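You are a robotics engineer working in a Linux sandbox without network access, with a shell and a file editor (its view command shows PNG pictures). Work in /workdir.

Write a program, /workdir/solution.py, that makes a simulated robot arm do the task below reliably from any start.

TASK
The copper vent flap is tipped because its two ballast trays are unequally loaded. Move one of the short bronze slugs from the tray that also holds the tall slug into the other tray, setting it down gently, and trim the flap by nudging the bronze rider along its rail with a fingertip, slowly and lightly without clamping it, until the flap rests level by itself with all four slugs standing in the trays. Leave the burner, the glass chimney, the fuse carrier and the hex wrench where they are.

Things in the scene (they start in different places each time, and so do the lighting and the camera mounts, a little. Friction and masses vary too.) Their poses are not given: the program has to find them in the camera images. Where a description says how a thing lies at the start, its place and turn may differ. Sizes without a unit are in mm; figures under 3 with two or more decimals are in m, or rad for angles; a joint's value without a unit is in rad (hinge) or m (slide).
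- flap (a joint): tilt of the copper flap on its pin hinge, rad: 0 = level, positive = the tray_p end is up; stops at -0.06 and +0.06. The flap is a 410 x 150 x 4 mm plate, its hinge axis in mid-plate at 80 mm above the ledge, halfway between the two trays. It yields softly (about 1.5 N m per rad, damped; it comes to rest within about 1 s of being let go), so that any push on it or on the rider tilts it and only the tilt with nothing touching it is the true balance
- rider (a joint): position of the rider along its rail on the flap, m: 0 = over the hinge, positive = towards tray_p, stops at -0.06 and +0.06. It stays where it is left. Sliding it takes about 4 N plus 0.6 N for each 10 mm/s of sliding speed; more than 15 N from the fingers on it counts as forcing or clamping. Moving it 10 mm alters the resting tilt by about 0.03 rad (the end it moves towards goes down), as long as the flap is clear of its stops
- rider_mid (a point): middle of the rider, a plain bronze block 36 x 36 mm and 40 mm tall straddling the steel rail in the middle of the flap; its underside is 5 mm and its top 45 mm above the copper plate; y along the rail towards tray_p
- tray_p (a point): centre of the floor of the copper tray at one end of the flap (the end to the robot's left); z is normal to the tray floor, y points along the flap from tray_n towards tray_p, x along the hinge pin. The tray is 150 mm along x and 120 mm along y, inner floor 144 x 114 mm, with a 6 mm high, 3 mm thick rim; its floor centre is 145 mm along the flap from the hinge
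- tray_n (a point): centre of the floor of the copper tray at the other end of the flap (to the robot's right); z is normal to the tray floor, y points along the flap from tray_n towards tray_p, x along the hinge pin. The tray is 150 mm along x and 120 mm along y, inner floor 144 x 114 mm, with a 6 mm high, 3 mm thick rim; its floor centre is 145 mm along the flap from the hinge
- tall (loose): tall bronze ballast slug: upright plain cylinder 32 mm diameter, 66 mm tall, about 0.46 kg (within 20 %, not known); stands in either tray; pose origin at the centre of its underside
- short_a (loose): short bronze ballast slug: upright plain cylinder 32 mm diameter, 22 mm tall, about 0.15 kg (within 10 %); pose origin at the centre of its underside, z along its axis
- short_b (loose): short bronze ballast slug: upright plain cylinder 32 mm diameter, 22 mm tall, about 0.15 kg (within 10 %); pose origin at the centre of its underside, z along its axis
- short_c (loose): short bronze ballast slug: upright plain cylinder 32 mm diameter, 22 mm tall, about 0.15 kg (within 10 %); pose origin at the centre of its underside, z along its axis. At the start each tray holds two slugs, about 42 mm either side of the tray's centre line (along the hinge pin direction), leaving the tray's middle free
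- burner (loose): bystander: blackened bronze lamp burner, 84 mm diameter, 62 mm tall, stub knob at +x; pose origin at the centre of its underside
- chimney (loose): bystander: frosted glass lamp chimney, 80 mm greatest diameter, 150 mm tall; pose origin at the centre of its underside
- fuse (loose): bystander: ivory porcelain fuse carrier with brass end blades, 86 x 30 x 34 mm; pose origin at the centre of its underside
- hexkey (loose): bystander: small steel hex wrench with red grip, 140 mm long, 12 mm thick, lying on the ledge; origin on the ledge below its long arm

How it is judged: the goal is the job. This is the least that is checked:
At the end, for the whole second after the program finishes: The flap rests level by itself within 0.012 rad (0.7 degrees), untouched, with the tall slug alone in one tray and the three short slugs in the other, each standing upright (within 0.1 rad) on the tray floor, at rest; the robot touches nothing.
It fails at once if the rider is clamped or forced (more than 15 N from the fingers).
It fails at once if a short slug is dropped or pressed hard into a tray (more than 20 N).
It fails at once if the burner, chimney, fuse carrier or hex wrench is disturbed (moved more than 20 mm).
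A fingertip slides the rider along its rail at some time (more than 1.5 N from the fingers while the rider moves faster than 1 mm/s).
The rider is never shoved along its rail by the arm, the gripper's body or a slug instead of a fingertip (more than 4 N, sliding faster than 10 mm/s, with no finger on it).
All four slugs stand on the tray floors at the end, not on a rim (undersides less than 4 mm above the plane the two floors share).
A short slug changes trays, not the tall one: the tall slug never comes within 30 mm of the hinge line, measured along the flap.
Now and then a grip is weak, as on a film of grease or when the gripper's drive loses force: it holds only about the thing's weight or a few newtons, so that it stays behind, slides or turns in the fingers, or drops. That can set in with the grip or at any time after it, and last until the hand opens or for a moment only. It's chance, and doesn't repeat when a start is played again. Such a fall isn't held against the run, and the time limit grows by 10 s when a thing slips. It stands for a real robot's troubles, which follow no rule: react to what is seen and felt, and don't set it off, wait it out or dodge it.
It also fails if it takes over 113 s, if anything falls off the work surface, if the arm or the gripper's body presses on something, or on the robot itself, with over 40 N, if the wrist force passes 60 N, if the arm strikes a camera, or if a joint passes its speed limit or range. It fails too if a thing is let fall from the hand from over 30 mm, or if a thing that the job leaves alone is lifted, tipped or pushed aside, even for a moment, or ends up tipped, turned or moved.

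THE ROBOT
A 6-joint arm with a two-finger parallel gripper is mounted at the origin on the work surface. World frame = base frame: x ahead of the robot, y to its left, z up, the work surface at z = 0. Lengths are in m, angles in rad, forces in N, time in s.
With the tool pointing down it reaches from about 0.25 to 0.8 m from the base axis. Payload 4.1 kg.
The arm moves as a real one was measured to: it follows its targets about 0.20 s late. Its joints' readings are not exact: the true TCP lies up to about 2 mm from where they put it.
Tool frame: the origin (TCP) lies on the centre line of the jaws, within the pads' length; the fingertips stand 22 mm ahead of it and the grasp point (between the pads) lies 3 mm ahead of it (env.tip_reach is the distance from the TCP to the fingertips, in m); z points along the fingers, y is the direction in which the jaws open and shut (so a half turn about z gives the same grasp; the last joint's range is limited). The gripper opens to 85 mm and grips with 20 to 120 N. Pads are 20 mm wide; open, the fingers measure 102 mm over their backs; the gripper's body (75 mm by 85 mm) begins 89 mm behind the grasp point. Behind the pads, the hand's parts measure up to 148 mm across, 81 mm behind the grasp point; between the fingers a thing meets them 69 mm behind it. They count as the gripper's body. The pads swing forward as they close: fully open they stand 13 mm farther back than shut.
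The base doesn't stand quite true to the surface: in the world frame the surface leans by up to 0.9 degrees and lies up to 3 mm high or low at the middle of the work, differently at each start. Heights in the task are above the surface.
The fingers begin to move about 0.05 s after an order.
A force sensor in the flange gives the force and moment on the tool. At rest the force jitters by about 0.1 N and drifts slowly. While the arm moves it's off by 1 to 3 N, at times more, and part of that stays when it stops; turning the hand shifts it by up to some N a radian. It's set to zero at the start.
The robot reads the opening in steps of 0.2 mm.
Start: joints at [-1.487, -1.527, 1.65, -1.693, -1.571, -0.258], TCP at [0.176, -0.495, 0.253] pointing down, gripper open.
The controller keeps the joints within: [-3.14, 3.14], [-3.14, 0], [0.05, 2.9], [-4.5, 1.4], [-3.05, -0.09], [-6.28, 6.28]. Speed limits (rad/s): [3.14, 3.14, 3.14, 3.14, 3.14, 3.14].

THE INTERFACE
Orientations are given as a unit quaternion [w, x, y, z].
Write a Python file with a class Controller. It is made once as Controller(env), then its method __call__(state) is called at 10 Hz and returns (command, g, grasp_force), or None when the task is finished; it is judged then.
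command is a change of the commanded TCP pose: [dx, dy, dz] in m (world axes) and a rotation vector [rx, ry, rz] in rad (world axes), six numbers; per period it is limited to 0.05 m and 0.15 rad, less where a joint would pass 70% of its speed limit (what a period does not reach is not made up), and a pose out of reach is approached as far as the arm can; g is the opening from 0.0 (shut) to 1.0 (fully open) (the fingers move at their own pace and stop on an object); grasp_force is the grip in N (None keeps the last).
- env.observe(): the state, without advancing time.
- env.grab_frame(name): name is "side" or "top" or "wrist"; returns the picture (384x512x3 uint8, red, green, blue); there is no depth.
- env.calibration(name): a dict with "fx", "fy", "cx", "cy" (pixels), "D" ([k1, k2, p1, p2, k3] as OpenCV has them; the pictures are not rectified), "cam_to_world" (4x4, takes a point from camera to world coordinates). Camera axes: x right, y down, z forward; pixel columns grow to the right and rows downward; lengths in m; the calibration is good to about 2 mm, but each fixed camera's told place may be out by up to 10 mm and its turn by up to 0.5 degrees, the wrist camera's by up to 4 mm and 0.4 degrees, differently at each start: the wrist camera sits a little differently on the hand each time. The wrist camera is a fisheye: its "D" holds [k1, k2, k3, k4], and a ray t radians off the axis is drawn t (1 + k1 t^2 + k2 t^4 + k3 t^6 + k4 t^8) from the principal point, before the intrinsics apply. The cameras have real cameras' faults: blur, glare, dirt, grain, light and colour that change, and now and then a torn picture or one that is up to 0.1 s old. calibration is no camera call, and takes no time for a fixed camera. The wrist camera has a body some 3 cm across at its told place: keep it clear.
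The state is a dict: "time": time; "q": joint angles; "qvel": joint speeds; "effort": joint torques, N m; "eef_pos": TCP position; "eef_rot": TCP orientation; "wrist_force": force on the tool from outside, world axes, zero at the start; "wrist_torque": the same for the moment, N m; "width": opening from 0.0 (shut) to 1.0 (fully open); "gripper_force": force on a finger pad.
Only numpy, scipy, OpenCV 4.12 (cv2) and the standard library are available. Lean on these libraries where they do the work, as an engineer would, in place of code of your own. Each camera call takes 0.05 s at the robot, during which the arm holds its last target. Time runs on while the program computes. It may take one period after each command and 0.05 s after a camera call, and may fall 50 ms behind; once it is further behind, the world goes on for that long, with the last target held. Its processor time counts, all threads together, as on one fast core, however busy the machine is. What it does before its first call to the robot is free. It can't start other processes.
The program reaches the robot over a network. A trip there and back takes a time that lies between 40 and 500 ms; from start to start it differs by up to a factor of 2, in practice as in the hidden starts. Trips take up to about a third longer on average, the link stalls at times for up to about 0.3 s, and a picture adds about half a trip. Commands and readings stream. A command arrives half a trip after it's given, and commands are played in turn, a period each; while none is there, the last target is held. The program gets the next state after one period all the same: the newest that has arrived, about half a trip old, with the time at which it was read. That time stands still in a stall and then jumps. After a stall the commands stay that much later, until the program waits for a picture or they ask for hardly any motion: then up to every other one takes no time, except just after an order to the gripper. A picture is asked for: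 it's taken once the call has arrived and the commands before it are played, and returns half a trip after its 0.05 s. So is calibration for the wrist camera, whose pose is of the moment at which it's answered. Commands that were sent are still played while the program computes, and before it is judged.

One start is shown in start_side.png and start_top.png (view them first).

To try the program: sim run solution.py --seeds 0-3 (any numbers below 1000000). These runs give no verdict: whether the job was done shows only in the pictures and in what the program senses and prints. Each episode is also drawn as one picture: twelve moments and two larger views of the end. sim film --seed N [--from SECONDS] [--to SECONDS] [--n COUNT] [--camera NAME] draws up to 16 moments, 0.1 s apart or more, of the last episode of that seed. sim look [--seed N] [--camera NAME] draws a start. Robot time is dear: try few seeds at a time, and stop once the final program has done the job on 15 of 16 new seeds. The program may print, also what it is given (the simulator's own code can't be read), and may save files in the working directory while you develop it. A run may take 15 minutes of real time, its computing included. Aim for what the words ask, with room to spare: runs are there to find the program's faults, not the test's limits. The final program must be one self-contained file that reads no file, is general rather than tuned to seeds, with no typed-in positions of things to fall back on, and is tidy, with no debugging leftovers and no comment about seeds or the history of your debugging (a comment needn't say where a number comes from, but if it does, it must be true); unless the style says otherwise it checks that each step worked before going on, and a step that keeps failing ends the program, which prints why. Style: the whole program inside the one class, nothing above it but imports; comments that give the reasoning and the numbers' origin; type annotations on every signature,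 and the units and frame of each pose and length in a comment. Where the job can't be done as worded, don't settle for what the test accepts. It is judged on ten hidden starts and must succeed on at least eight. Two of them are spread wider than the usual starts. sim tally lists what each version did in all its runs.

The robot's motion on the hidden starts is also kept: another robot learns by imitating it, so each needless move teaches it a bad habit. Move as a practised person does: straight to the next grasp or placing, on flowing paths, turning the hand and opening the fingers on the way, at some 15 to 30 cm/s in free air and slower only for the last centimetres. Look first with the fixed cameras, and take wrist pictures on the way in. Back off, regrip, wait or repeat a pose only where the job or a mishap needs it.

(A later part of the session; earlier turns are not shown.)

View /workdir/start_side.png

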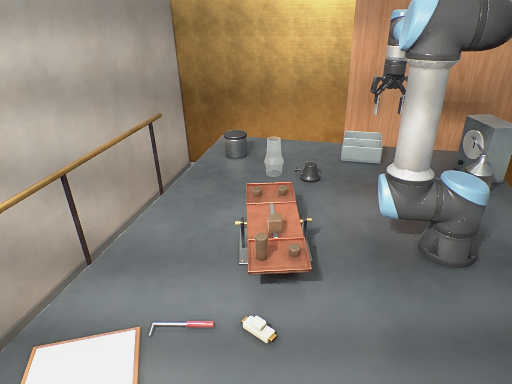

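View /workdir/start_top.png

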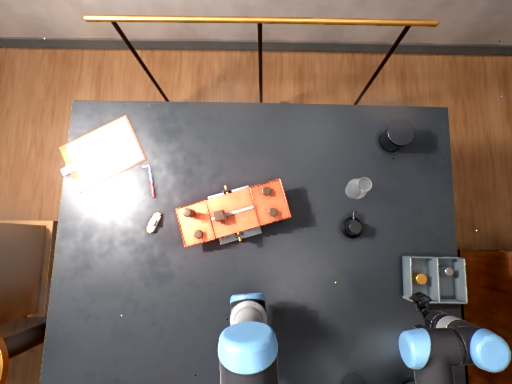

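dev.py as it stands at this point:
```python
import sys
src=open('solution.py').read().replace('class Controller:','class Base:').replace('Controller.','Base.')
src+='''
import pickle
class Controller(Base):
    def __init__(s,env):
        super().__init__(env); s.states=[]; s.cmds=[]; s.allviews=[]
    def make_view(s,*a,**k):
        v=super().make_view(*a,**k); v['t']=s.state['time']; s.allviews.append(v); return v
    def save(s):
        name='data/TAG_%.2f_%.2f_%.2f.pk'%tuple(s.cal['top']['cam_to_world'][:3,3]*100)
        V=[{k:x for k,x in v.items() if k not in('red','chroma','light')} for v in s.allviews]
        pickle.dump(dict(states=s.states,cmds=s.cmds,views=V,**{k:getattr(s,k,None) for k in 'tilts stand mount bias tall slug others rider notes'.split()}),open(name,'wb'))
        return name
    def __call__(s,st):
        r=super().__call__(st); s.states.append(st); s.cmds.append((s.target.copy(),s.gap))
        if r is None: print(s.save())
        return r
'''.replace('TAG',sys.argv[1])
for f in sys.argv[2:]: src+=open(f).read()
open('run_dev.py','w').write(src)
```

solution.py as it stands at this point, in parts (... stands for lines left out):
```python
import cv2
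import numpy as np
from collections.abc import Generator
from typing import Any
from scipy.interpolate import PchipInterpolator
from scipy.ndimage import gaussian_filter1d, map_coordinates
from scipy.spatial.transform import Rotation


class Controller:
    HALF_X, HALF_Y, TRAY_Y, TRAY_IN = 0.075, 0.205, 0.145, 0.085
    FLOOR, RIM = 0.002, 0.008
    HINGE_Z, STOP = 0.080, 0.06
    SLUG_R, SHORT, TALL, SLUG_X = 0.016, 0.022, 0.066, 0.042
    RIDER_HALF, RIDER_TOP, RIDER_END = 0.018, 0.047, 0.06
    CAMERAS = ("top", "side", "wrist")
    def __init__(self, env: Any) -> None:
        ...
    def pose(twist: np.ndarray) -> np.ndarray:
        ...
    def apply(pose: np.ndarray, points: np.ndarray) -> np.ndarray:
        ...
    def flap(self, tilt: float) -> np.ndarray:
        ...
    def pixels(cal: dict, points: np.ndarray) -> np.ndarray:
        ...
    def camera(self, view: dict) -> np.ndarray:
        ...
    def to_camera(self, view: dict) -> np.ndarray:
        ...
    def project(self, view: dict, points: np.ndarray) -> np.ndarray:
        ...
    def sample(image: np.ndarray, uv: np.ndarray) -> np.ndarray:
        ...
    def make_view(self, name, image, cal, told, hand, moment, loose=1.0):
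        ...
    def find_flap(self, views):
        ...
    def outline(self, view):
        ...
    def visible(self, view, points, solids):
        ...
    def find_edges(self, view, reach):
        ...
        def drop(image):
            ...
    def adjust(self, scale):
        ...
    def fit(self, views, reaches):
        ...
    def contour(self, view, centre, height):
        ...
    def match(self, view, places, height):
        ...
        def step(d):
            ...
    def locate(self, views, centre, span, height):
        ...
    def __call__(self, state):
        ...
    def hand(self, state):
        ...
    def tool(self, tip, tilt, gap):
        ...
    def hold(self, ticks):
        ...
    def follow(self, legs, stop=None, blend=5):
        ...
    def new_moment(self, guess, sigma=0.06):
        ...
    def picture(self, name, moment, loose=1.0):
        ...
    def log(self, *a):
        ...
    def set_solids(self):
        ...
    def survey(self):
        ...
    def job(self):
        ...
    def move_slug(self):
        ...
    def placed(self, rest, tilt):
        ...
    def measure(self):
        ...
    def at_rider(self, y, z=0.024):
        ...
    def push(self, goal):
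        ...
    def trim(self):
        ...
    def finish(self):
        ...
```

```bash
cd /workdir; cat > solution.py <<'E'
from collections.abc import Callable, Generator
from typing import Any

import cv2
import numpy as np
from scipy.ndimage import gaussian_filter1d
from scipy.spatial.transform import Rotation


class Controller:
    """Moves one short slug to the other tray, then trims the flap with the rider.

    Seeing: the flap's outline is fitted to all pictures at once, which gives the hinge's pose, the
    cameras' mounting errors and a tilt per picture. The surface may lean by more than the tolerance
    on level, so level is not taken from the world frame but counted from the flap's stops.

    Units are m, rad, s and N; px are pixels. Poses are 4x4 matrices. The frames:
      world  the robot's base frame
      stand  fixed; origin on the hinge axis in mid-plate, x along the pin, y towards tray_p, z up
      flap   the stand frame turned about x by the tilt
      tool   origin at the TCP, z along the fingers, y the way the jaws move
    """

    Command = tuple[np.ndarray, float, float]
    Steps = Generator[Command, None, Any]  # a part of the job: yields one command per period
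    View = dict[str, Any]  # a picture with its camera and the outline points found in it

    # From the task's description; lengths in m, flap frame unless said otherwise.
    HALF_X, HALF_Y = 0.075, 0.205  # half the plate
    FLOOR, RIM = 0.002, 0.008  # z of the plate's top and of the rims' top
    TRAY_Y, TRAY_START = 0.145, 0.085  # |y| of a tray's middle and of its inner end
    HINGE_Z = 0.080  # above the surface
    STOP = 0.06  # rad
    SLUG_R, SHORT, TALL, SLUG_X = 0.016, 0.022, 0.066, 0.042
    RIDER_HALF, RIDER_TOP, RIDER_END = 0.018, 0.047, 0.06
    FULL_GAP = 0.085  # between the open pads
    # Tilt per m of rider travel: the task says about 3, sweeps from stop to stop showed 3.3.
    SLOPE = 3.3
    # Rider travel that makes up for a short slug in a tray: 0.15 kg g 0.145 m / 1.5 N m / 3 per m.
    SLUG_WORTH = 0.047

    CAMERAS = ("top", "side", "wrist")
    UP = np.array([0.0, 0.0, 1.0])
    GRIP = 25.0  # N; ample for 1.5 N, and the pads press the slug down the more the harder they shut
    SLUG_GAP = 0.056  # 12 mm of room either side of a slug; the wrist camera may be 4 mm out
    RIDER_GAP = 0.060  # the same room either side of the rider, so only one finger ever touches it
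    GRIP_Z = 0.007  # fingertips above a held slug's underside: over the rim, below the slug's middle
    PUSH_Z = 0.024  # z of the fingertips at the rider: over the rail, yet low, to tip the flap little
    SEEN = 0.2  # least outline score that counts; slugs and rider in clear view score 0.3 to 0.5

    def __init__(self, env: Any) -> None:
        self.env = env
        self.script = self.job()
        self.state: dict[str, Any] = {}
        self.target = np.eye(4)  # commanded tool pose, world
        self.gap = self.FULL_GAP  # commanded opening, m
        self.cal: dict[str, dict] = {}
        self.hand_eye = np.eye(4)  # told pose of the wrist camera, tool frame

        # The unknowns of the outline fit.
        self.views: list[Controller.View] = []
        self.stand = np.eye(4)  # pose of the stand, world
        self.mount = {c: np.zeros(6) for c in self.CAMERAS}  # error of the told pose, camera frame
        self.bias = {c: np.zeros(9) for c in self.CAMERAS}  # edge shift, px: 8 stretches, 1 for all

        # The scene. Slugs are the centres of their undersides' places (x, y, 0), m, flap frame.
        self.tilt = 0.0  # latest resting tilt, rad
        self.rider = 0.0  # y of the rider, m, flap frame
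        self.tall = np.zeros(3)
        self.slug = np.zeros(3)  # the short slug that is to move
        self.others: list[np.ndarray] = []  # the two short slugs that stay
        self.goal_side = 0.0  # sign of y of the tray that gets the slug
        self.balance = 0.0  # best guess of the rider's y that levels the flap, m, flap frame
        # Pictures of the resting flap, each with the rider's y (m) that would give the same balance
        # with the slugs in their final places, and that figure's uncertainty as a tilt (rad).
        self.readings: list[tuple[list[Controller.View], float, float]] = []

    def __call__(self, state: dict[str, Any]) -> Command | None:
        self.state = state
        try:
            return next(self.script, None)
        except RuntimeError as reason:
            print(f"Gave up: {reason}")
            return None

    # ------------------------------------------------------------------ the job

    def job(self) -> Steps:
        """The whole task, from the first look to the hand's leaving."""
        self.target = self.hand(self.state)
        self.cal = {name: self.env.calibration(name) for name in self.CAMERAS}
        self.hand_eye = np.linalg.inv(self.target) @ self.cal["wrist"]["cam_to_world"]
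        self.survey()
        yield from self.move_slug()
        yield from self.trim()
        yield from self.follow([(self.at_rider(self.rider, 0.09), 0.15)])
        print(f"Done: the flap rests at {self.tilt:+.4f} rad.")

    def survey(self) -> None:
        """Find the flap, the slugs and the rider with the fixed cameras."""
        for _ in range(4):
            views = [self.picture(name, 0.0) for name in ("top", "side")]
            self.views, self.others = [], []
            for name in self.CAMERAS:
                self.mount[name][:], self.bias[name][:] = 0.0, 0.0
            self.find_flap(views)
            views[0]["prior"] = (0.0, 0.04)
            self.fit(views, (10, 6, 3))
            side = views[1]
            views[0]["prior"] = (side["tilt"], 0.005)  # from above the tilt hardly shows
            self.fit(views, (3,))

            corners = [(sx, sy) for sx in (-1, 1) for sy in (-1, 1)]
            short, tall = ({c: self.locate(views, np.array([*c, 0]) * [self.SLUG_X, self.TRAY_Y, 0],
                                           (0.012, 0.02), height) for c in corners}
                           for height in (self.SHORT, self.TALL))
            # The tall slug is where its shape fits better than a short one's, and its tray is low.
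            sx, sy = max(corners, key=lambda c: tall[c][1] - short[c][1] - c[1] * side["tilt"])
            rider, score = self.locate(views, np.zeros(3), (0, self.RIDER_END), None)
            if self.fits_well(side) and min(tall[sx, sy][1], short[-sx, sy][1], score) > self.SEEN:
                break
        else:
            raise RuntimeError("the fixed cameras do not show the flap with its slugs and rider")
        self.tall, self.slug, self.rider = tall[sx, sy][0], short[-sx, sy][0], rider[1]
        self.others = [short[x, -sy][0] for x in (-1, 1)]
        self.goal_side = -sy
        # A clearly tipped flap lies on its stop: the extra 0.3 kg in one tray are worth 0.29 rad.
        if -sy * side["tilt"] > 0.02:
            side["prior"] = (-sy * self.STOP, 0.0005)
            views[0]["prior"] = (-sy * self.STOP, 0.005)
        self.fit(views, (3, 3))
        self.tilt = side["tilt"]
        self.readings = [([side], self.rider + 2 * sy * self.SLUG_WORTH, 0.03)]

    def move_slug(self) -> Steps:
        """Get the slug into the other tray; ends with the open hand above the rider."""
        self.gap = self.SLUG_GAP
        # The fingertips stay over 0.17 m above the surface on this line; the chimney is 0.15 m tall.
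        yield from self.follow([(self.tool(self.slug + 0.1 * self.UP, self.tilt), 0.28)], blend=7)
        yield from self.hold(2)
        view = self.look("wrist", self.tilt, trust=0.006, loose=3.0)
        self.slug, score = self.locate([view], self.slug, (0.008, 0.014), self.SHORT)
        if score < self.SEEN:
            yield from self.find_slug()
        for _ in range(4):
            if not self.in_goal_tray():
                if not ((yield from self.grasp()) and (yield from self.carry())
                        and (yield from self.set_down())):
                    print("The slug is not in the hand; looking for it.")
                    yield from self.find_slug()
                    continue
            views = yield from self.go_to_rider()
            if max(self.locate([v], self.slug, (0.008, 0.008), self.SHORT)[1] for v in views) > self.SEEN:
                return
            print("The slug is not where it was left; looking for it.")
            self.readings.pop()
            yield from self.find_slug()
        raise RuntimeError("the slug did not reach the other tray in four tries")

    def in_goal_tray(self) -> bool:
        """Whether the slug stands inside the rims (floor 144 x 114 mm) of the tray it is meant for."""
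        off_centre = np.abs(self.slug[:2] - [0, self.goal_side * self.TRAY_Y])
        return bool((off_centre + self.SLUG_R < [0.072, 0.057]).all())

    def grasp(self) -> Steps:
        """Take the slug, jaws along the flap, away from its neighbour; returns whether it is held."""
        tip = self.slug + (self.FLOOR + self.GRIP_Z) * self.UP  # flap frame
        yield from self.follow([(self.tool(tip + 0.02 * self.UP, self.tilt, 2 * self.SLUG_R), 0.16),
                                (self.tool(tip, self.tilt, 2 * self.SLUG_R), 0.06)])
        yield from self.hold(2)
        self.gap = 0.0
        for _ in range(20):
            yield from self.hold(1)
            if self.hand_empty() or (self.opening() < 0.036 and self.state["gripper_force"] > 5):
                break
        return not self.hand_empty() and self.opening() < 0.036

    def carry(self) -> Steps:
        """Carry the slug low past the rider to above the free tray; returns whether it is still held."""
        gap, ahead = 2 * self.SLUG_R, self.goal_side
        lane = np.copysign(0.05, self.slug[0])  # x, stand frame: 16 mm clear of the rider
        # Fingertips, stand frame. At z = 0.034 the slug clears a rim of the tipped flap by 13 mm,
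        # at z = 0.05 it clears the other short slugs by 10 mm even with their tray fully up.
        way = [p for p in ([lane, -ahead * 0.08, 0.034], [lane, ahead * 0.02, 0.034],
                           [lane, ahead * 0.085, 0.05]) if ahead * (p[1] - self.slug[1]) > 0.03]
        # The tray follows the slug up by as much as 17 mm.
        lift = self.slug + (self.FLOOR + self.GRIP_Z + (0.028 if len(way) > 1 else 0.05)) * self.UP
        legs = [(self.tool(lift, self.tilt, gap), 0.1)]
        legs += [(self.tool(np.array(p), 0.0, gap), 0.2) for p in way]
        legs.append((self.tool(self.free_spot() + 0.05 * self.UP, 0.0, gap), 0.16))
        return (yield from self.follow(legs, stop=self.hand_empty))

    def free_spot(self) -> np.ndarray:
        """The place between the two slugs in the other tray, m, flap frame."""
        return np.array([np.mean([p[0] for p in self.others]), self.goal_side * self.TRAY_Y, 0.0])

    def set_down(self) -> Steps:
        """Stand the slug on the tray and let go; returns False if it was lost before that.

        The tray yields at only 0.07 N/mm, which the wrist cannot feel, but on its stop it resists at
        some 12 N/mm. So its height is taken from a picture, and the slug is lowered 5 mm into the
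        yield where there is room for that; else it stops short and feels for the floor.
        """
        gap, spot = 2 * self.SLUG_R, self.free_spot()
        self.tilt = float(np.clip(self.look("side", 0.0)["tilt"], -self.STOP, self.STOP))
        if self.hand_empty():
            return False
        # With the slug in the air the flap is a scale: it tells where the rider will have to go.
        balance = self.rider + self.tilt / self.SLOPE - self.goal_side * self.SLUG_WORTH
        if abs(self.tilt) < self.STOP - 0.005 or balance * self.tilt > 0:
            self.balance = balance
        room = (self.STOP + self.goal_side * self.tilt) * self.TRAY_Y  # left to the stop, m
        if room < 0.008:
            self.look("wrist", self.tilt, trust=0.006, loose=3.0)  # sharpens this tray's height
        press = min(0.005, room - 0.002)
        tip = spot + (self.FLOOR + self.GRIP_Z - press) * self.UP  # flap frame
        if not (yield from self.follow([(self.tool(tip + 0.012 * self.UP, self.tilt, gap), 0.08),
                                        (self.tool(tip, self.tilt, gap), 0.03)], self.hand_empty, 3)):
            return False
        if press < 0.002:
            yield from self.feel_floor()
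        else:
            yield from self.hold(2)
        self.slug, self.gap = spot, self.SLUG_GAP
        yield from self.hold(3)
        return True

    def feel_floor(self) -> Steps:
        """Lower the slug until the wrist feels the tray's stop, in steps worth at most 7 N each."""
        free = self.state["wrist_force"][2]  # the state lags, so this is from before any contact
        for _ in range(7):
            yield from self.arrive(0.0003, lambda: self.state["wrist_force"][2] - free > 3.5)
            if self.state["wrist_force"][2] - free > 3.5:
                return
            lower = self.target.copy()  # world
            lower[2, 3] -= 0.0006
            yield from self.follow([(lower, 0.01)], blend=1)

    def find_slug(self) -> Steps:
        """Open the hand, rise, and search the whole flap for the slug; ends above it."""
        self.gap = self.SLUG_GAP
        here = self.apply(np.linalg.inv(self.stand), self.target[:3, 3])  # stand frame
        over = np.array([here[0], here[1], 0.1])
        last = self.apply(np.linalg.inv(self.stand), self.state["eef_pos"])  # the loss was before this
        yield from self.follow([(self.tool(over * [1, 1, 0.7], 0.0), 0.15),
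                                (self.tool(np.array([-0.04, 0.5 * (last[1] + self.slug[1]), 0.1]), 0.0), 0.2)])
        for _ in range(3):
            side = self.look("side", self.tilt)
            self.tilt = float(np.clip(side["tilt"], -self.STOP, self.STOP))
            view = self.look("wrist", self.tilt, trust=0.006, loose=3.0)
            # Tile by tile, because the slug's outline changes with the angle it is seen from.
            found = [self.locate([side, view], np.array([x, y, 0]), (0.016, 0.016), self.SHORT, True)
                     for x in (-0.048, -0.016, 0.016, 0.048) for y in np.arange(-0.176, 0.18, 0.032)]
            place, score = max(found, key=lambda f: f[1])
            if score > self.SEEN + 0.05:
                self.slug = place
                if not self.in_goal_tray():
                    yield from self.follow([(self.tool(place + 0.07 * self.UP, self.tilt), 0.2)])
                return
        raise RuntimeError("the slug is nowhere to be seen standing on the flap")

    def go_to_rider(self) -> Steps:
        """Rise to 20 mm above the rider and read the balance; returns the pictures."""
        here = self.apply(np.linalg.inv(self.stand), self.target[:3, 3])  # stand frame
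        self.gap = self.RIDER_GAP
        legs = [(self.tool(np.array([here[0], here[1], 0.062]), 0.0), 0.15)] if here[2] < 0.07 else []
        yield from self.follow(legs + [(self.at_rider(self.rider, self.RIDER_TOP + 0.02), 0.2)])
        return self.read_balance()

    def trim(self) -> Steps:
        """Push the rider, let the flap rest, look, and push again until it is level."""
        # Per direction: how far the finger must go past where the rider's face is to end up, m.
        # It covers the flap's giving way and the wrist camera's error, and is learnt push by push.
        overrun = {-1.0: 0.001, 1.0: 0.001}
        room = self.RIDER_GAP / 2 - self.RIDER_HALF
        for attempt in range(10):
            # A third of the 0.012 rad allowed; a half if the rider will not settle any finer.
            if abs(self.tilt) < (0.004 if attempt < 4 else 0.006):
                return
            way = float(np.sign(self.tilt))  # the high end needs the weight
            goal = self.rider + self.tilt / self.SLOPE
            if abs(self.tilt) > self.STOP - 0.005:
                # On a stop the tilt tells only the way. A step of 30 mm cannot skip the 36 mm
                # of travel over which the flap is clear of both stops.
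                stride = way * (self.balance - self.rider) if attempt == 0 else 0.03
                goal = self.rider + way * max(stride, self.STOP / self.SLOPE)
            goal = float(np.clip(goal, 0.002 - self.RIDER_END, self.RIDER_END - 0.002))
            if way * (goal - self.rider) < 0.0003:
                raise RuntimeError("the rider is at the end of its rail and the flap is not level")

            # At 20 mm/s the rider takes about 5 N. The hand stays astride it between pushes.
            legs = [(self.at_rider(self.rider, self.PUSH_Z + 0.004), 0.1)] if attempt == 0 else []
            legs += [(self.at_rider(self.rider + way * (room - 0.005), self.PUSH_Z), 0.04),
                     (self.at_rider(goal + way * (room + overrun[way]), self.PUSH_Z), 0.02)]
            free = self.state["wrist_force"]
            pushed = yield from self.follow(
                legs, lambda: abs((self.state["wrist_force"] - free) @ self.stand[:3, 1]) > 11, 3)
            yield from self.hold(2)
            if not pushed:
                print("The rider resists too much; easing off.")
                goal = self.apply(np.linalg.inv(self.stand), self.state["eef_pos"])[1] - way * room
            yield from self.follow([(self.at_rider(goal, self.PUSH_Z), 0.05)], blend=3)
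            yield from self.hold(5)  # with the easing off and the picture's trip, the flap's 1 s
            self.rider = goal
            self.read_balance()
            if pushed:
                short = float(np.clip(way * (goal - self.rider), -0.005, 0.005))
                overrun[way] += 0.8 * short
                if attempt == 0:  # most of the first miss is the camera's, and so holds both ways
                    overrun[-way] -= 0.6 * short
        raise RuntimeError(f"the flap still rests at {self.tilt:+.3f} rad after ten pushes")

    def read_balance(self) -> list[View]:
        """Measure the resting tilt with two cameras, and the rider's place; returns the pictures."""
        guess = self.tilt
        if len(self.readings) > 1:
            guess -= self.SLOPE * (self.rider - self.readings[-1][1])
        for _ in range(3):
            side = self.look("side", float(np.clip(guess, -0.04, 0.04)))
            wrist = self.look("wrist", side["tilt"])
            place, score = self.locate([wrist], np.array([0, self.rider, 0]), (0, 0.012), None)
            if score > self.SEEN and abs(side["tilt"] - wrist["tilt"]) < 0.025:
                break
            self.views = self.views[:-2]
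        else:
            raise RuntimeError("the side and wrist cameras do not agree on the flap and the rider")
        self.rider = place[1]
        self.readings.append(([side, wrist], self.rider, 0.008))
        if abs(side["tilt"]) < self.STOP - 0.008:
            self.anchor_to_stops(side["tilt"])
        # The side camera never moves, so its errors cancel best. The wrist camera's depend on where
        # it looks from, so it counts only once it has seen a stop from over the rider.
        anchored = any(views[-1]["prior"][1] < 0.001 for views, _, _ in self.readings[1:])
        share = 0.4 if anchored else 0.0
        self.tilt = (1 - share) * side["tilt"] + share * wrist["tilt"]
        return [side, wrist]

    def anchor_to_stops(self, tilt: float) -> None:
        """Given a tilt (rad) clear of the stops, fix the earlier pictures that must show a stop."""
        for views, rider, doubt in self.readings[:-1]:
            free = tilt + self.SLOPE * (self.rider - rider)  # the tilt there would be without stops
            for view in views:
                if abs(free) > self.STOP + doubt:
                    view["prior"] = (np.copysign(self.STOP, free), 0.0005)
                else:
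                    view["prior"] = (np.clip(free, -self.STOP, self.STOP), doubt / 2 if doubt > 0.01 else 0.06)
        for _ in range(2):
            self.adjust(0.4)

    # ------------------------------------------------------------------ moving

    def tool(self, tip: np.ndarray, tilt: float, gap: float | None = None) -> np.ndarray:
        """Tool pose (world), square to the flap at this tilt, with the fingertips at tip (m, flap).

        The pads stand up to 13 mm farther back as they open; gap (m) defaults to the commanded one.
        """
        back = 0.013 * ((self.gap if gap is None else gap) / self.FULL_GAP) ** 2
        local = np.diag([1.0, -1.0, -1.0, 1.0])
        local[:3, 3] = tip + (self.env.tip_reach - back) * self.UP
        return self.flap(tilt) @ local

    def at_rider(self, y: float, z: float) -> np.ndarray:
        """Tool pose (world) over the rail with the fingertips' middle at y, z (m, stand frame)."""
        return self.tool(np.array([0.0, y, z]), 0.0)

    def opening(self) -> float:
        """The opening as read, m."""
        return self.state["width"] * self.FULL_GAP

    def hand_empty(self) -> bool:
        """A held slug reads 28 to 29 mm, so under 20 mm there is none."""
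        return self.opening() < 0.02

    def hold(self, periods: int) -> Steps:
        """Keep the target."""
        for _ in range(periods):
            yield np.zeros(6), self.gap / self.FULL_GAP, self.GRIP

    def arrive(self, within: float, stop: Callable[[], bool]) -> Steps:
        """Wait, 1.5 s at most, until the TCP is read this near (m) the target's height, or stop()."""
        for _ in range(15):
            if abs(self.state["eef_pos"][2] - self.target[2, 3]) < within or stop():
                return
            yield from self.hold(1)

    def follow(self, legs: list[tuple[np.ndarray, float]], stop: Callable[[], bool] | None = None,
               blend: int = 5) -> Steps:
        """Pass through tool poses (world), each leg at its speed (m/s); returns False if stop() ended it.

        The steps are averaged over blend periods, which rounds the corners and eases both ends.
        """
        poses = np.array([self.target] + [pose for pose, _ in legs])
        start = Rotation.from_matrix(poses[0, :3, :3])
        path = np.c_[poses[:, :3, 3], (Rotation.from_matrix(poses[:, :3, :3]) * start.inv()).as_rotvec()]
        change = np.diff(path, axis=0)
        # Turning at 1 rad/s at most keeps under the limit of 0.15 rad a period.
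        spans = np.maximum(np.linalg.norm(change[:, :3], axis=1) / [speed for _, speed in legs],
                           np.linalg.norm(change[:, 3:], axis=1))
        times = np.r_[0, np.cumsum(spans + 1e-3)]
        ticks = np.linspace(0, times[-1], int(np.ceil(times[-1] / 0.1)) + 1)
        window = np.hanning(blend + 2)[1:-1]
        steps = [np.convolve(np.diff(np.interp(ticks, times, c)), window / window.sum()) for c in path.T]
        for point in path[0] + np.cumsum(np.transpose(steps), axis=0):
            if stop is not None and stop():
                return False
            goal = self.pose(point)
            goal[:3, :3] = goal[:3, :3] @ poses[0, :3, :3]
            turn = Rotation.from_matrix(goal[:3, :3] @ self.target[:3, :3].T).as_rotvec()
            command = np.r_[goal[:3, 3] - self.target[:3, 3], turn]
            self.target = goal
            yield command, self.gap / self.FULL_GAP, self.GRIP
        return True

    # ------------------------------------------------------------------ geometry

    @staticmethod
    def pose(vector: np.ndarray) -> np.ndarray:
        """The pose of a shift (m) and a rotation vector (rad), six numbers."""
        out = np.eye(4)
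        out[:3, :3] = cv2.Rodrigues(np.array(vector[3:], float))[0]
        out[:3, 3] = vector[:3]
        return out

    @staticmethod
    def apply(pose: np.ndarray, points: np.ndarray) -> np.ndarray:
        """Points (m) taken from the pose's own frame into the frame the pose is given in."""
        return points @ pose[:3, :3].T + pose[:3, 3]

    def hand(self, state: dict[str, Any]) -> np.ndarray:
        """The tool pose (world) in a state."""
        return self.pose(np.r_[state["eef_pos"], Rotation.from_quat(np.roll(state["eef_rot"], -1)).as_rotvec()])

    def flap(self, tilt: float) -> np.ndarray:
        """The flap's pose (world) at a tilt (rad)."""
        return self.stand @ self.pose(np.array([0, 0, 0, tilt, 0, 0]))

    def to_camera(self, view: View) -> np.ndarray:
        """The flap's pose in the frame of the camera that took a view."""
        camera = view["told"] @ self.pose(self.mount[view["name"]] + view["jitter"])  # world
        return np.linalg.inv(camera) @ self.flap(view["tilt"])

    def eye(self, view: View) -> np.ndarray:
        """Where a view was taken from, m, flap frame."""
        return np.linalg.inv(self.to_camera(view))[:3, 3]

    def pixels(self, name: str, points: np.ndarray) -> np.ndarray:
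        """Where points (m, camera frame) are drawn, px.

        The lens models are OpenCV's, written out because its functions also compute Jacobians,
        which is too slow for the tens of thousands of points of a search.
        """
        cal = self.cal[name]
        x, y, z = np.moveaxis(points, -1, 0)
        if name == "wrist":
            r = np.hypot(x, y) + 1e-12
            t = np.arctan2(r, z)
            scale = t * np.polyval([*cal["D"][::-1], 1], t * t) / r
            u, v = x * scale, y * scale
        else:
            k1, k2, p1, p2, k3 = cal["D"]
            x, y = x / z, y / z
            r2 = x * x + y * y
            scale = np.polyval([k3, k2, k1, 1], r2)
            u = x * scale + 2 * p1 * x * y + p2 * (r2 + 2 * x * x)
            v = y * scale + 2 * p2 * x * y + p1 * (r2 + 2 * y * y)
        return np.stack([cal["fx"] * u + cal["cx"], cal["fy"] * v + cal["cy"]], -1)

    def project(self, view: View, points: np.ndarray) -> np.ndarray:
        """Where points (m, flap frame) are drawn in a view, px."""
        return self.pixels(view["name"], self.apply(self.to_camera(view), points))

    @staticmethod
    def sample(image: np.ndarray, uv: np.ndarray) -> np.ndarray:
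        """The image's values at a 2-D array of places (px)."""
        return cv2.remap(image, uv.astype(np.float32), None, cv2.INTER_LINEAR, borderMode=cv2.BORDER_REPLICATE)

    # ------------------------------------------------------------------ seeing the flap

    def picture(self, name: str, tilt: float, trust: float = 0.06, loose: float = 1.0) -> View:
        """Take a picture. The tilt is expected to within trust (rad); loose scales the doubt about
        the camera's pose at that instant, for a hand that has only just arrived or is far from
        where it took its other pictures."""
        image = self.env.grab_frame(name)
        state = self.env.observe()
        hand = self.hand(state)  # world
        told = hand @ self.hand_eye if name == "wrist" else self.cal[name]["cam_to_world"]  # world
        return {"name": name, "told": told, "hand": hand, "gap": state["width"] * self.FULL_GAP,
                "tilt": tilt, "prior": (tilt, trust), "jitter": np.zeros(6), "loose": loose,
                **self.colours(image)}

    @staticmethod
    def colours(image: np.ndarray) -> dict[str, np.ndarray]:
        """Red over blue, zero on the grey ledge: as a difference ("chroma"), whose edges blur evenly,
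        and as a ratio ("red"), which ignores shadows; and the log of the brightness ("light")."""
        r, g, b = cv2.split(cv2.GaussianBlur(image.astype(np.float32), (0, 0), 0.7))
        middle = np.s_[100:260:4, 130:380:4]  # mostly ledge in every camera
        grey = b * float(np.percentile((r[middle] + 1) / (b[middle] + 1), 30))
        return {"chroma": r - grey, "red": (r - grey) / (r + grey + 20), "light": np.log(r + g + b + 30)}

    def look(self, name: str, tilt: float, trust: float = 0.06, loose: float = 1.0) -> View:
        """Take a picture and fit the flap to it; a spoilt one is dropped and taken again."""
        for _ in range(4):
            view = self.picture(name, tilt, trust, loose)
            self.fit([view], (10, 5, 3))
            if self.fits_well(view):
                return view
            self.views.pop()
            self.adjust(0.4)
        raise RuntimeError(f"the {name} camera does not show the flap's outline")

    @staticmethod
    def fits_well(view: View) -> bool:
        """Whether most of the outline that should show lies within 1 px of the model."""
        return bool((np.abs(view["miss"]) < 1).sum() > max(40, 0.55 * view["sought"]))

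    def find_flap(self, views: list[View]) -> None:
        """Place the stand roughly: a copper rectangle with no copper along either long side."""
        step = 0.006  # m
        xs, ys = np.arange(0.05, 1.0, step), np.arange(-0.65, 0.65, step)
        grid = np.stack(np.meshgrid(xs, ys, [self.HINGE_Z + 0.005], indexing="ij"), -1)[:, :, 0]  # world
        copper = np.zeros(grid.shape[:2], np.float32)
        for view in views:
            uv = self.pixels(view["name"], self.apply(np.linalg.inv(view["told"]), grid))
            shown = (uv > 0).all(-1) & (uv < view["red"].shape[::-1]).all(-1)
            copper += shown * np.clip(self.sample(view["red"], uv) / 0.2, 0, 1)
        reachable = np.abs(np.linalg.norm(grid[..., :2], axis=-1) - 0.525) < 0.275
        kx, ky = np.meshgrid(*[np.arange(-42, 43) * step] * 2, indexing="ij")
        found = []
        for yaw in np.radians(np.arange(-80, 81, 5)):
            u, v = kx * np.cos(yaw) + ky * np.sin(yaw), ky * np.cos(yaw) - kx * np.sin(yaw)
            inside = (np.abs(u) < self.HALF_X) & (np.abs(v) < self.HALF_Y)
            ring = (np.abs(u) < self.HALF_X + 0.03) & (np.abs(v) < self.HALF_Y + 0.03) & ~inside
            scores = [cv2.filter2D(copper, -1, (inside / inside.sum() - half / half.sum()).astype(np.float32))
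                      for half in (ring & (u > 0), ring & (u < 0))]
            _, peak, _, (j, i) = cv2.minMaxLoc(np.minimum(*scores) * reachable)
            found.append((peak, xs[i], ys[j], yaw))
        _, x, y, yaw = max(found)
        self.stand = self.pose(np.array([x, y, self.HINGE_Z, 0, 0, yaw]))

    def outline(self, view: View) -> tuple[np.ndarray, np.ndarray, np.ndarray]:
        """Unhidden points of the flap's silhouette (m, flap frame), their outward directions, and
        the stretch each belongs to (per side: three along the flap, then an end)."""
        eye, rows = self.eye(view), []
        for sign in (-1, 1):
            first = 4 * (sign > 0)
            # Where the camera sees the plate's flank the silhouette is its lower edge, else its top.
            z = -self.FLOOR if sign * eye[1] > self.HALF_Y else self.RIM
            rows += [(x, sign * self.HALF_Y, z, 0, sign, 0, first + 3) for x in np.linspace(-0.069, 0.069, 47)]
            for y in np.linspace(-0.198, 0.198, 89):
                if abs(y) > 0.014 and abs(abs(y) - self.TRAY_START) > 0.007:  # not the pin or a rim's end
                    part = int(y > -self.TRAY_START) + int(y > self.TRAY_START)
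                    z = -self.FLOOR if sign * eye[0] > self.HALF_X else self.FLOOR if part == 1 else self.RIM
                    rows.append((sign * self.HALF_X, y, z, sign, 0, 0, first + part))
        table = np.array(rows)
        table = table[self.unhidden(view, table[:, :3])]
        return table[:, :3], table[:, 3:6], table[:, 6].astype(int)

    def unhidden(self, view: View, points: np.ndarray) -> np.ndarray:
        """Which points (m, flap frame) the hand and the things on the flap, as balls, leave in sight."""
        # Each finger from its tip back: z and distance outside the pad (m, tool frame), radius.
        finger = ((0.012, 0.004, 0.014), (-0.003, 0.004, 0.014), (-0.02, 0.008, 0.02),
                  (-0.04, 0.018, 0.026), (-0.07, 0.02, 0.032))
        balls = np.array([(0, side * (view["gap"] / 2 + out), z, r) for side in (-1, 1) for z, out, r in finger]
                         + [(0, 0, -0.11, 0.045)])
        balls[:, :3] = self.apply(np.linalg.inv(self.flap(view["tilt"])) @ view["hand"], balls[:, :3])
        if self.others:  # empty until the survey has found the things
            things = [(self.tall, self.TALL, 0.021), ((0, self.rider), self.RIDER_TOP, 0.029)]
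            things += [(place, self.SHORT, 0.021) for place in self.others]
            balls = np.r_[balls, [(p[0], p[1], z, r) for p, top, r in things for z in np.arange(top, 0.005, -0.012)]]
        eye = self.eye(view)
        rays, centres = points - eye, balls[:, :3] - eye
        length = np.linalg.norm(rays, axis=1, keepdims=True)
        along = np.clip(rays / length @ centres.T, 0, length)
        return ((centres ** 2).sum(1) - along ** 2 > balls[:, 3] ** 2).all(1)

    def find_edges(self, view: View, reach: float) -> None:
        """Search across the expected outline, reach px either way, for where the copper ends."""
        points, outward, part = self.outline(view)
        uv = self.project(view, points)
        tangent = self.project(view, points + 1e-3 * np.cross(outward, self.UP)) - uv
        tangent /= np.linalg.norm(tangent, axis=1, keepdims=True)
        normal = tangent[:, ::-1] * [1, -1]
        normal *= np.sign(((self.project(view, points + 1e-3 * outward) - uv) * normal).sum(1))[:, None]
        bias = self.bias[view["name"]]
        uv += (bias[part] + bias[-1])[:, None] * normal
        steps = np.arange(-reach - 3, reach + 3.01, 0.25)  # px; 3 px (12 samples) spare at each end
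        lines = uv[:, None] + steps[:, None] * normal[:, None]
        rough, fine = (-gaussian_filter1d(sum(self.sample(view[key], lines + k * tangent[:, None])
                                              for k in (-1, 0, 1)), 2.5, axis=1, order=1)
                       for key in ("red", "chroma"))
        peak = rough[:, 12:-12].argmax(1) + 12
        strength, found = rough[np.arange(len(uv)), peak], steps[peak]
        for _ in range(4):  # slide to the middle of the fall in chroma
            weight = np.maximum(fine, 0) ** 2 * np.exp(-0.5 * ((steps - found[:, None]) / 1.5) ** 2) + 1e-12
            found = (weight * steps).sum(1) / weight.sum(1)
        shown = (uv > 3).all(1) & (uv + 4 < view["red"].shape[::-1]).all(1)
        keep = shown & (strength > max(0.011, 0.3 * np.median(strength))) & (np.abs(found) < reach)
        view.update(points=points[keep], normal=normal[keep], part=part[keep], sought=shown.sum(),
                    edge=(uv + found[:, None] * normal)[keep])

    def fit(self, views: list[View], reaches: tuple[float, ...]) -> None:
        """Add views to the fit, and find their outlines in ever narrower searches (px)."""
        self.views += [v for v in views if not any(v is known for known in self.views)]
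        for reach in reaches:
            for view in views:
                self.find_edges(view, reach)
            for scale in (reach / 2, reach / 4, max(reach / 8, 0.4)):
                self.adjust(scale, views)

    def adjust(self, scale: float, fresh: list[View] | None = None) -> None:
        """One Gauss-Newton step on all views. Misses beyond scale (px) count little (Cauchy weights);
        where fresh views are named, the others keep the tight scale they have settled at.

        Unknowns: the stand's pose (6), per camera its mounting error (6) and edge shifts (9), per
        view its own pose error (6) and tilt (1). The priors on the poses are about half the
        task's bounds on them.
        """
        up = self.stand[2, :3]
        value = [np.array([0, 0, self.stand[2, 3] - self.HINGE_Z, up[1], -up[0], 0])]
        sigma = [np.array([1, 1, 0.002, 0.008, 0.008, 1])]
        for name in self.CAMERAS:
            mount = (0.002, 0.0035) if name == "wrist" else (0.005, 0.0045)
            ends = 0.6 if name == "side" else 0.25  # px; it sees glints along the end rims
            value.append(np.r_[self.mount[name], self.bias[name]])
            sigma.append(np.r_[np.repeat(mount, 3), [0.25, 0.25, 0.25, ends] * 2, 0.4])
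        for view in self.views:
            jitter = (3e-4, 5e-4) if view["name"] == "wrist" else (1e-5, 1e-4)
            value.append(np.r_[view["jitter"], view["tilt"] - view["prior"][0]])
            sigma.append(np.r_[view["loose"] * np.repeat(jitter, 3), view["prior"][1]])
        first = np.cumsum([0] + [len(v) for v in value])  # each block's first column
        precision = np.concatenate(sigma) ** -2.0
        hessian, gradient = np.diag(precision), precision * np.concatenate(value)

        for k, view in enumerate(self.views):
            name, to_camera = view["name"], self.to_camera(view)
            points = self.apply(to_camera, view["points"])  # camera frame
            uv = self.pixels(name, points + np.r_[np.zeros((1, 3)), 1e-5 * np.eye(3)][:, None])
            by_point = ((uv[1:] - uv[0]) * view["normal"]).sum(-1).T / 1e-5  # px per m, camera frame
            by_bias = np.c_[np.eye(8)[view["part"]], np.ones(len(points))]
            miss = ((uv[0] - view["edge"]) * view["normal"]).sum(1) + by_bias @ self.bias[name]
            tip = self.pose(np.array([0, 0, 0, view["tilt"], 0, 0]))[:3, :3]
            by_shift = by_point @ to_camera[:3, :3] @ tip.T  # stand frame
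            by_turn = np.cross(view["points"] @ tip.T, by_shift)
            by_camera = -np.c_[by_point, np.cross(points, by_point)]
            jacobian = np.c_[by_shift, by_turn, by_camera, by_bias, by_camera, by_turn[:, 0]]
            c = 1 + self.CAMERAS.index(name)
            columns = np.r_[0:6, first[c]:first[c + 1], first[4 + k]:first[5 + k]]
            width = scale if fresh is None or any(view is v for v in fresh) else 0.4
            weight = 1 / (1 + (miss / width) ** 2) / max(width, 0.6) ** 2
            hessian[np.ix_(columns, columns)] += jacobian.T @ (weight[:, None] * jacobian)
            gradient[columns] += jacobian.T @ (weight * miss)
            view["miss"] = miss

        change = np.split(-np.linalg.solve(hessian, gradient), first[1:-1])
        self.stand = self.stand @ self.pose(change[0])
        for name, step in zip(self.CAMERAS, change[1:4]):
            self.mount[name] += step[:6]
            self.bias[name] += step[6:]
        for view, step in zip(self.views, change[4:]):
            view["jitter"] += step[:6]
            view["tilt"] += step[6]

    # ------------------------------------------------------------------ seeing slugs and rider

    def contour(self, view: View, place: np.ndarray, height: float | None) -> tuple[np.ndarray, np.ndarray]:
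        """Points (m, flap axes, from place) and directions of the edges that a view shows of an
        upright slug of this height (m), or of the rider's top if height is None."""
        if height is None:
            out = np.repeat([[1, 0, 0], [-1, 0, 0], [0, 1, 0], [0, -1, 0]], 7, axis=0)
            along = np.cross(self.UP, out)
            points = self.RIDER_HALF * (out + np.tile(np.linspace(-0.8, 0.8, 7), 4)[:, None] * along)
            return points + self.RIDER_TOP * self.UP, along
        sight = self.eye(view) - place
        # The whole top and the near half of the foot; the flanks too when seen aslant.
        angle = np.r_[np.linspace(0, 2 * np.pi, 20, endpoint=False), np.linspace(-1.3, 1.3, 8)]
        z = np.r_[np.full(20, height), np.zeros(8)]
        rise = np.arange(0.004, height, 0.006) if np.hypot(*sight[:2]) > 0.3 * np.linalg.norm(sight) else []
        angle = np.r_[angle, np.repeat([-np.pi / 2, np.pi / 2], len(rise))] + np.arctan2(sight[1], sight[0])
        along = np.c_[-np.sin(angle), np.cos(angle), np.zeros(len(angle))]
        along[len(z):] = self.UP
        z = self.FLOOR + np.r_[z, rise, rise]
        return np.c_[self.SLUG_R * np.cos(angle), self.SLUG_R * np.sin(angle), z], along

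    def match(self, view: View, places: np.ndarray, height: float | None) -> np.ndarray:
        """Score nearby places (m, flap frame): colour should change across the contour, not along it."""
        centre = places.mean(0)
        points, along = self.contour(view, centre, height)
        tangent = self.project(view, centre + points + 1e-3 * along) - self.project(view, centre + points)
        tangent *= 1.2 / np.linalg.norm(tangent, axis=1, keepdims=True)  # px, about the blur
        uv = self.project(view, places[:, None] + points)

        def contrast(offset: np.ndarray) -> np.ndarray:
            """The step over +-offset (px), squashed to 0..1 so that one bright edge cannot win."""
            size = np.hypot(*[(self.sample(view[key], uv + offset) - self.sample(view[key], uv - offset)) / unit
                              for key, unit in (("red", 0.05), ("light", 0.25))])
            return size / (1.5 + size)

        return (contrast(tangent[:, ::-1] * [1, -1]) - 0.5 * contrast(tangent)).mean(1)

    def locate(self, views: list[View], place: np.ndarray, span: tuple[float, float], height: float | None,
               only_free: bool = False) -> tuple[np.ndarray, float]:
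        """Best place (m, flap frame) and score of a slug or the rider (see contour) within span (m)
        of place. With only_free, the places that the other things take up are left out."""
        weights = [3 if view["name"] == "wrist" else 1 for view in views]  # it is much nearer
        for step, (wide, long) in ((0.002, span), (0.00033, np.minimum(span, 0.0013))):
            xs, ys = (np.arange(-round(s / step), round(s / step) + 1) * step for s in (wide, long))
            places = place + np.stack(np.meshgrid(xs, ys, [0.0]), -1).reshape(-1, 3)
            scores = np.average([self.match(view, places, height) for view in views], axis=0, weights=weights)
            if only_free:
                for taken in (self.tall, *self.others, np.array([0, self.rider, 0])):
                    scores[np.linalg.norm(places - taken, axis=1) < 0.028] = 0.0
            place = places[scores.argmax()]
        return place, float(scores.max())
E
cat > dev.py <<'E'
import sys
src=open('solution.py').read().replace('class Controller:','class Base:').replace('Controller.','Base.')
src+='''
import pickle
class Controller(Base):
    def __init__(s,env):
        super().__init__(env); s.states=[]; s.cmds=[]; s.allviews=[]
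    def log(s,*a):
        print("%.1f"%s.state["time"],*[np.round(x,4) if isinstance(x,(float,np.ndarray,list)) else x for x in a])
    def colours(s,im): return dict(Base.colours(im),image=im)
    def picture(s,*a,**k):
        v=super().picture(*a,**k); v['t']=s.state['time']; s.allviews.append(v); return v
    def fits_well(s,v):
        r=Base.fits_well(v); q=(abs(v['miss'])<1).sum()/v['sought']
        if q<.75: s.log('poor',len(s.allviews)-1,v['name'],q,v['sought'])
        return r
    def survey(s):
        super().survey(); s.log('survey',s.stand[:2,3],'yaw %.2f'%np.arctan2(s.stand[1,0],s.stand[0,0]),'tall',s.tall[:2],'rider',s.rider)
    def locate(s,views,place,span,h,*a):
        r=super().locate(views,place,span,h,*a)
        if len(s.allviews)>2 and not a and (r[1]<.3 or span[1]==.014): s.log('  locate',views[0]['name'],h,r[0][:2],r[1])
        return r
    def set_down(s):
        r=yield from super().set_down(); s.log('set_down',r,'tilt',s.tilt,'balance',s.balance); return r
    def find_slug(s):
        s.log('find'); yield from super().find_slug(); s.log('found',s.slug)
    def read_balance(s):
        e=s.rider; r=super().read_balance(); s.log('read %.1f side %.1f wrist %.1f rider %.1f exp %.1f'%tuple(1000*np.array([s.tilt,r[0]['tilt'],r[1]['tilt'],s.rider,e]))); return r
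    def save(s):
        name='data/TAG_%.2f_%.2f.pk'%tuple(s.cal['top']['cam_to_world'][:2,3]*100)
        V=[{k:x for k,x in v.items() if k not in('red','chroma','light')} for v in s.allviews]
        pickle.dump(dict(states=s.states,cmds=s.cmds,views=V,**{k:getattr(s,k,None) for k in 'cal stand mount bias tall slug others rider'.split()}),open(name,'wb'))
        return name
    def __call__(s,st):
        r=super().__call__(st); s.states.append(st); s.cmds.append((s.target.copy(),s.gap))
        if r is None: print(s.save())
        return r
'''.replace('TAG',sys.argv[1])
for f in sys.argv[2:]: src+=open(f).read()
open('run_dev.py','w').write(src)
E
cat > x_sweep.txt <<'E'
    def anchor_to_stops(s,t):
        if not getattr(s,'frozen',0): super().anchor_to_stops(t)
    def trim(s):
        yield from super().trim()
        r=s.rider; s.log('CHECK both stops'); s.frozen=1
        for d in (0.024,-0.024):
            g=float(np.clip(r+d,-.057,.057)); w=np.sign(g-s.rider)
            yield from s.follow([(s.at_rider(g+w*.013,.024),.025),(s.at_rider(g,.024),.05)],blend=3)
            yield from s.hold(5); s.rider=g; s.read_balance()
E
python3 dev.py b x_sweep.txt; sim run run_dev.py --seeds 6-11
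```

```text
seed 6: ran (32.99 s, 0.38 s of it while the program computed)
  peaks (forces smoothed over 0.04 s; joint_speed as a share of its limit): {'wrist_N': 8.56, 'joint_speed': 0.19}
  printed:
    0.0 survey [0.4958 0.0382] yaw -0.09 tall [ 0.039  -0.1397] rider 0.0443
    3.9   locate wrist 0.022 [-0.0387 -0.1413] 0.4328
    11.3 set_down True tilt -0.0117 balance -0.0062
    12.7 read -56.1 side -56.1 wrist -64.3 rider 41.0 exp 44.3
    18.4 read -9.5 side -9.3 wrist -9.7 rider -6.9 exp -6.2
    21.4 read 1.6 side 1.8 wrist 1.3 rider -9.8 exp -9.8
    21.4 CHECK both stops
    25.0 read -58.3 side -57.8 wrist -58.9 rider 7.6 exp 14.2
    29.5 read 60.5 side 59.3 wrist 62.3 rider -30.1 exp -33.8
    Done: the flap rests at +0.0605 rad.
    data/b_42.97_-2.88.pk
seed 7: ran (37.85 s, 0.47 s of it while the program computed)
  peaks (forces smoothed over 0.04 s; joint_speed as a share of its limit): {'wrist_N': 8.89, 'joint_speed': 0.23}
  printed:
    0.0 survey [0.5983 0.118 ] yaw -0.19 tall [0.0383 0.1513] rider 0.054
    5.1   locate wrist 0.022 [-0.0437  0.1427] 0.437
    11.9 set_down True tilt -0.0597 balance 0.0
    13.6 read -59.6 side -59.6 wrist -71.2 rider 49.3 exp 54.0
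    19.3 read -59.8 side -59.8 wrist -61.6 rider 0.7 exp 0.0
    23.6 read -6.6 side -6.6 wrist -6.6 rider -27.0 exp -29.3
    26.6 read -0.6 side -0.8 wrist -0.3 rider -28.7 exp -29.0
    26.6 CHECK both stops
    30.0 read -59.5 side -60.1 wrist -58.4 rider -7.3 exp -4.7
    34.4 read 57.1 side 55.5 wrist 59.4 rider -46.4 exp -52.7
    Done: the flap rests at +0.0571 rad.
    data/b_36.62_-3.76.pk
seed 8: ran (39.2 s, 0.47 s of it while the program computed)
  peaks (forces smoothed over 0.04 s; joint_speed as a share of its limit): {'wrist_N': 8.9, 'joint_speed': 0.2}
  printed:
    0.0 survey [0.5971 0.1867] yaw 0.20 tall [ 0.0407 -0.1437] rider 0.0507
    4.6   locate wrist 0.022 [-0.044 -0.141] 0.4303
    15.7 set_down True tilt -0.0561 balance -0.0133
    16.9 read -56.3 side -56.3 wrist -64.6 rider 47.3 exp 50.7
    23.5 read -39.4 side -37.9 wrist -41.8 rider -13.3 exp -13.3
    27.1 read -0.8 side 1.9 wrist -4.8 rider -23.3 exp -25.3
    27.1 CHECK both stops
    30.7 read -60.7 side -59.6 wrist -62.5 rider -4.3 exp 0.7
    35.4 read 56.7 side 57.9 wrist 54.9 rider -42.0 exp -47.3
    Done: the flap rests at +0.0567 rad.
    data/b_41.94_-0.44.pk
seed 9: ran (32.45 s, 0.47 s of it while the program computed)
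  peaks (forces smoothed over 0.04 s; joint_speed as a share of its limit): {'wrist_N': 7.83, 'joint_speed': 0.18}
  printed:
    0.0 survey [0.6092 0.0405] yaw 0.20 tall [ 0.0447 -0.1397] rider 0.0547
    4.0   locate wrist 0.022 [-0.0387 -0.1413] 0.4134
    11.1 set_down True tilt -0.024 balance 0.0004
    12.4 read -56.6 side -56.6 wrist -63.6 rider 48.7 exp 54.7
    18.1 read -37.8 side -37.4 wrist -38.3 rider -0.6 exp 0.4
    21.5 read 0.1 side 0.4 wrist -0.5 rider -11.1 exp -12.0
    21.5 CHECK both stops
    24.8 read -58.6 side -58.4 wrist -58.8 rider 6.6 exp 12.9
    29.1 read 60.2 side 58.9 wrist 62.1 rider -31.1 exp -35.1
    Done: the flap rests at +0.0602 rad.
    data/b_40.66_-0.42.pk
seed 10: ran (37.98 s, 0.32 s of it while the program computed)
  peaks (forces smoothed over 0.04 s; joint_speed as a share of its limit): {'wrist_N': 8.49, 'joint_speed': 0.22}
  printed:
    0.0 survey [ 0.5685 -0.0603] yaw -0.25 tall [0.04   0.1447] rider 0.0547
    4.8   locate wrist 0.022 [-0.0403  0.1433] 0.4612
    11.9 set_down True tilt -0.0597 balance 0.0
    13.6 read -60.1 side -60.1 wrist -68.0 rider 50.3 exp 54.7
    13.6   locate side 0.022 [ 0.0027 -0.1357] 0.2893
    19.6 read -6.3 side -5.9 wrist -6.8 rider 3.3 exp 0.0
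    22.8 read -4.4 side -5.4 wrist -2.9 rider 3.8 exp 1.4
    26.2 read -0.1 side -1.6 wrist 2.3 rider 3.1 exp 2.4
    26.2 CHECK both stops
    29.8 read -60.7 side -60.3 wrist -61.4 rider 26.8 exp 27.1
    34.3 read 52.3 side 49.4 wrist 56.5 rider -11.2 exp -20.9
    Done: the flap rests at +0.0523 rad.
    data/b_43.10_-3.17.pk
seed 11: ran (33.93 s, 0.42 s of it while the program computed)
  peaks (forces smoothed over 0.04 s; joint_speed as a share of its limit): {'wrist_N': 8.58, 'joint_speed': 0.24}
  printed:
    0.0   locate top 0.022 [-0.043  -0.1397] 0.2896
    0.0   locate top 0.022 [-0.0447  0.1483] 0.2594
    0.0   locate top 0.022 [0.0387 0.1497] 0.169
    0.0   locate top 0.066 [-0.0427 -0.139 ] 0.1669
    0.0   locate top 0.066 [-0.0467  0.147 ] 0.167
    0.0   locate top 0.066 [ 0.0357 -0.1337] 0.2292
    0.0   locate top 0.066 [0.038 0.151] 0.2695
    0.0   locate top None [0.    0.053] 0.2834
    0.0 survey [ 0.4983 -0.0083] yaw -0.33 tall [0.038 0.151] rider 0.053
    5.7   locate wrist 0.022 [-0.042   0.1447] 0.4378
    12.5 set_down True tilt -0.06 balance 0.0
    14.2 read -63.3 side -63.3 wrist -86.6 rider 42.7 exp 53.0
    19.5 read -34.3 side -32.9 wrist -36.4 rider -1.3 exp 0.0
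    22.8 read 2.1 side 2.8 wrist 1.0 rider -9.7 exp -11.7
    22.8 CHECK both stops
    26.2 read -62.2 side -62.4 wrist -61.9 rider 8.3 exp 14.3
    30.6 read 58.3 side 58.7 wrist 57.7 rider -29.1 exp -33.7
    Done: the flap rests at +0.0583 rad.
    data/b_37.86_-1.45.pk
seed 6 drawn, picture: /workdir/pics/film_28_6.png
seed 7 drawn, picture: /workdir/pics/film_28_7.png
seed 8 drawn, picture: /workdir/pics/film_28_8.png
seed 9 drawn, picture: /workdir/pics/film_28_9.png
seed 10 drawn, picture: /workdir/pics/film_28_10.png
seed 11 drawn, picture: /workdir/pics/film_28_11.png
6 run
```

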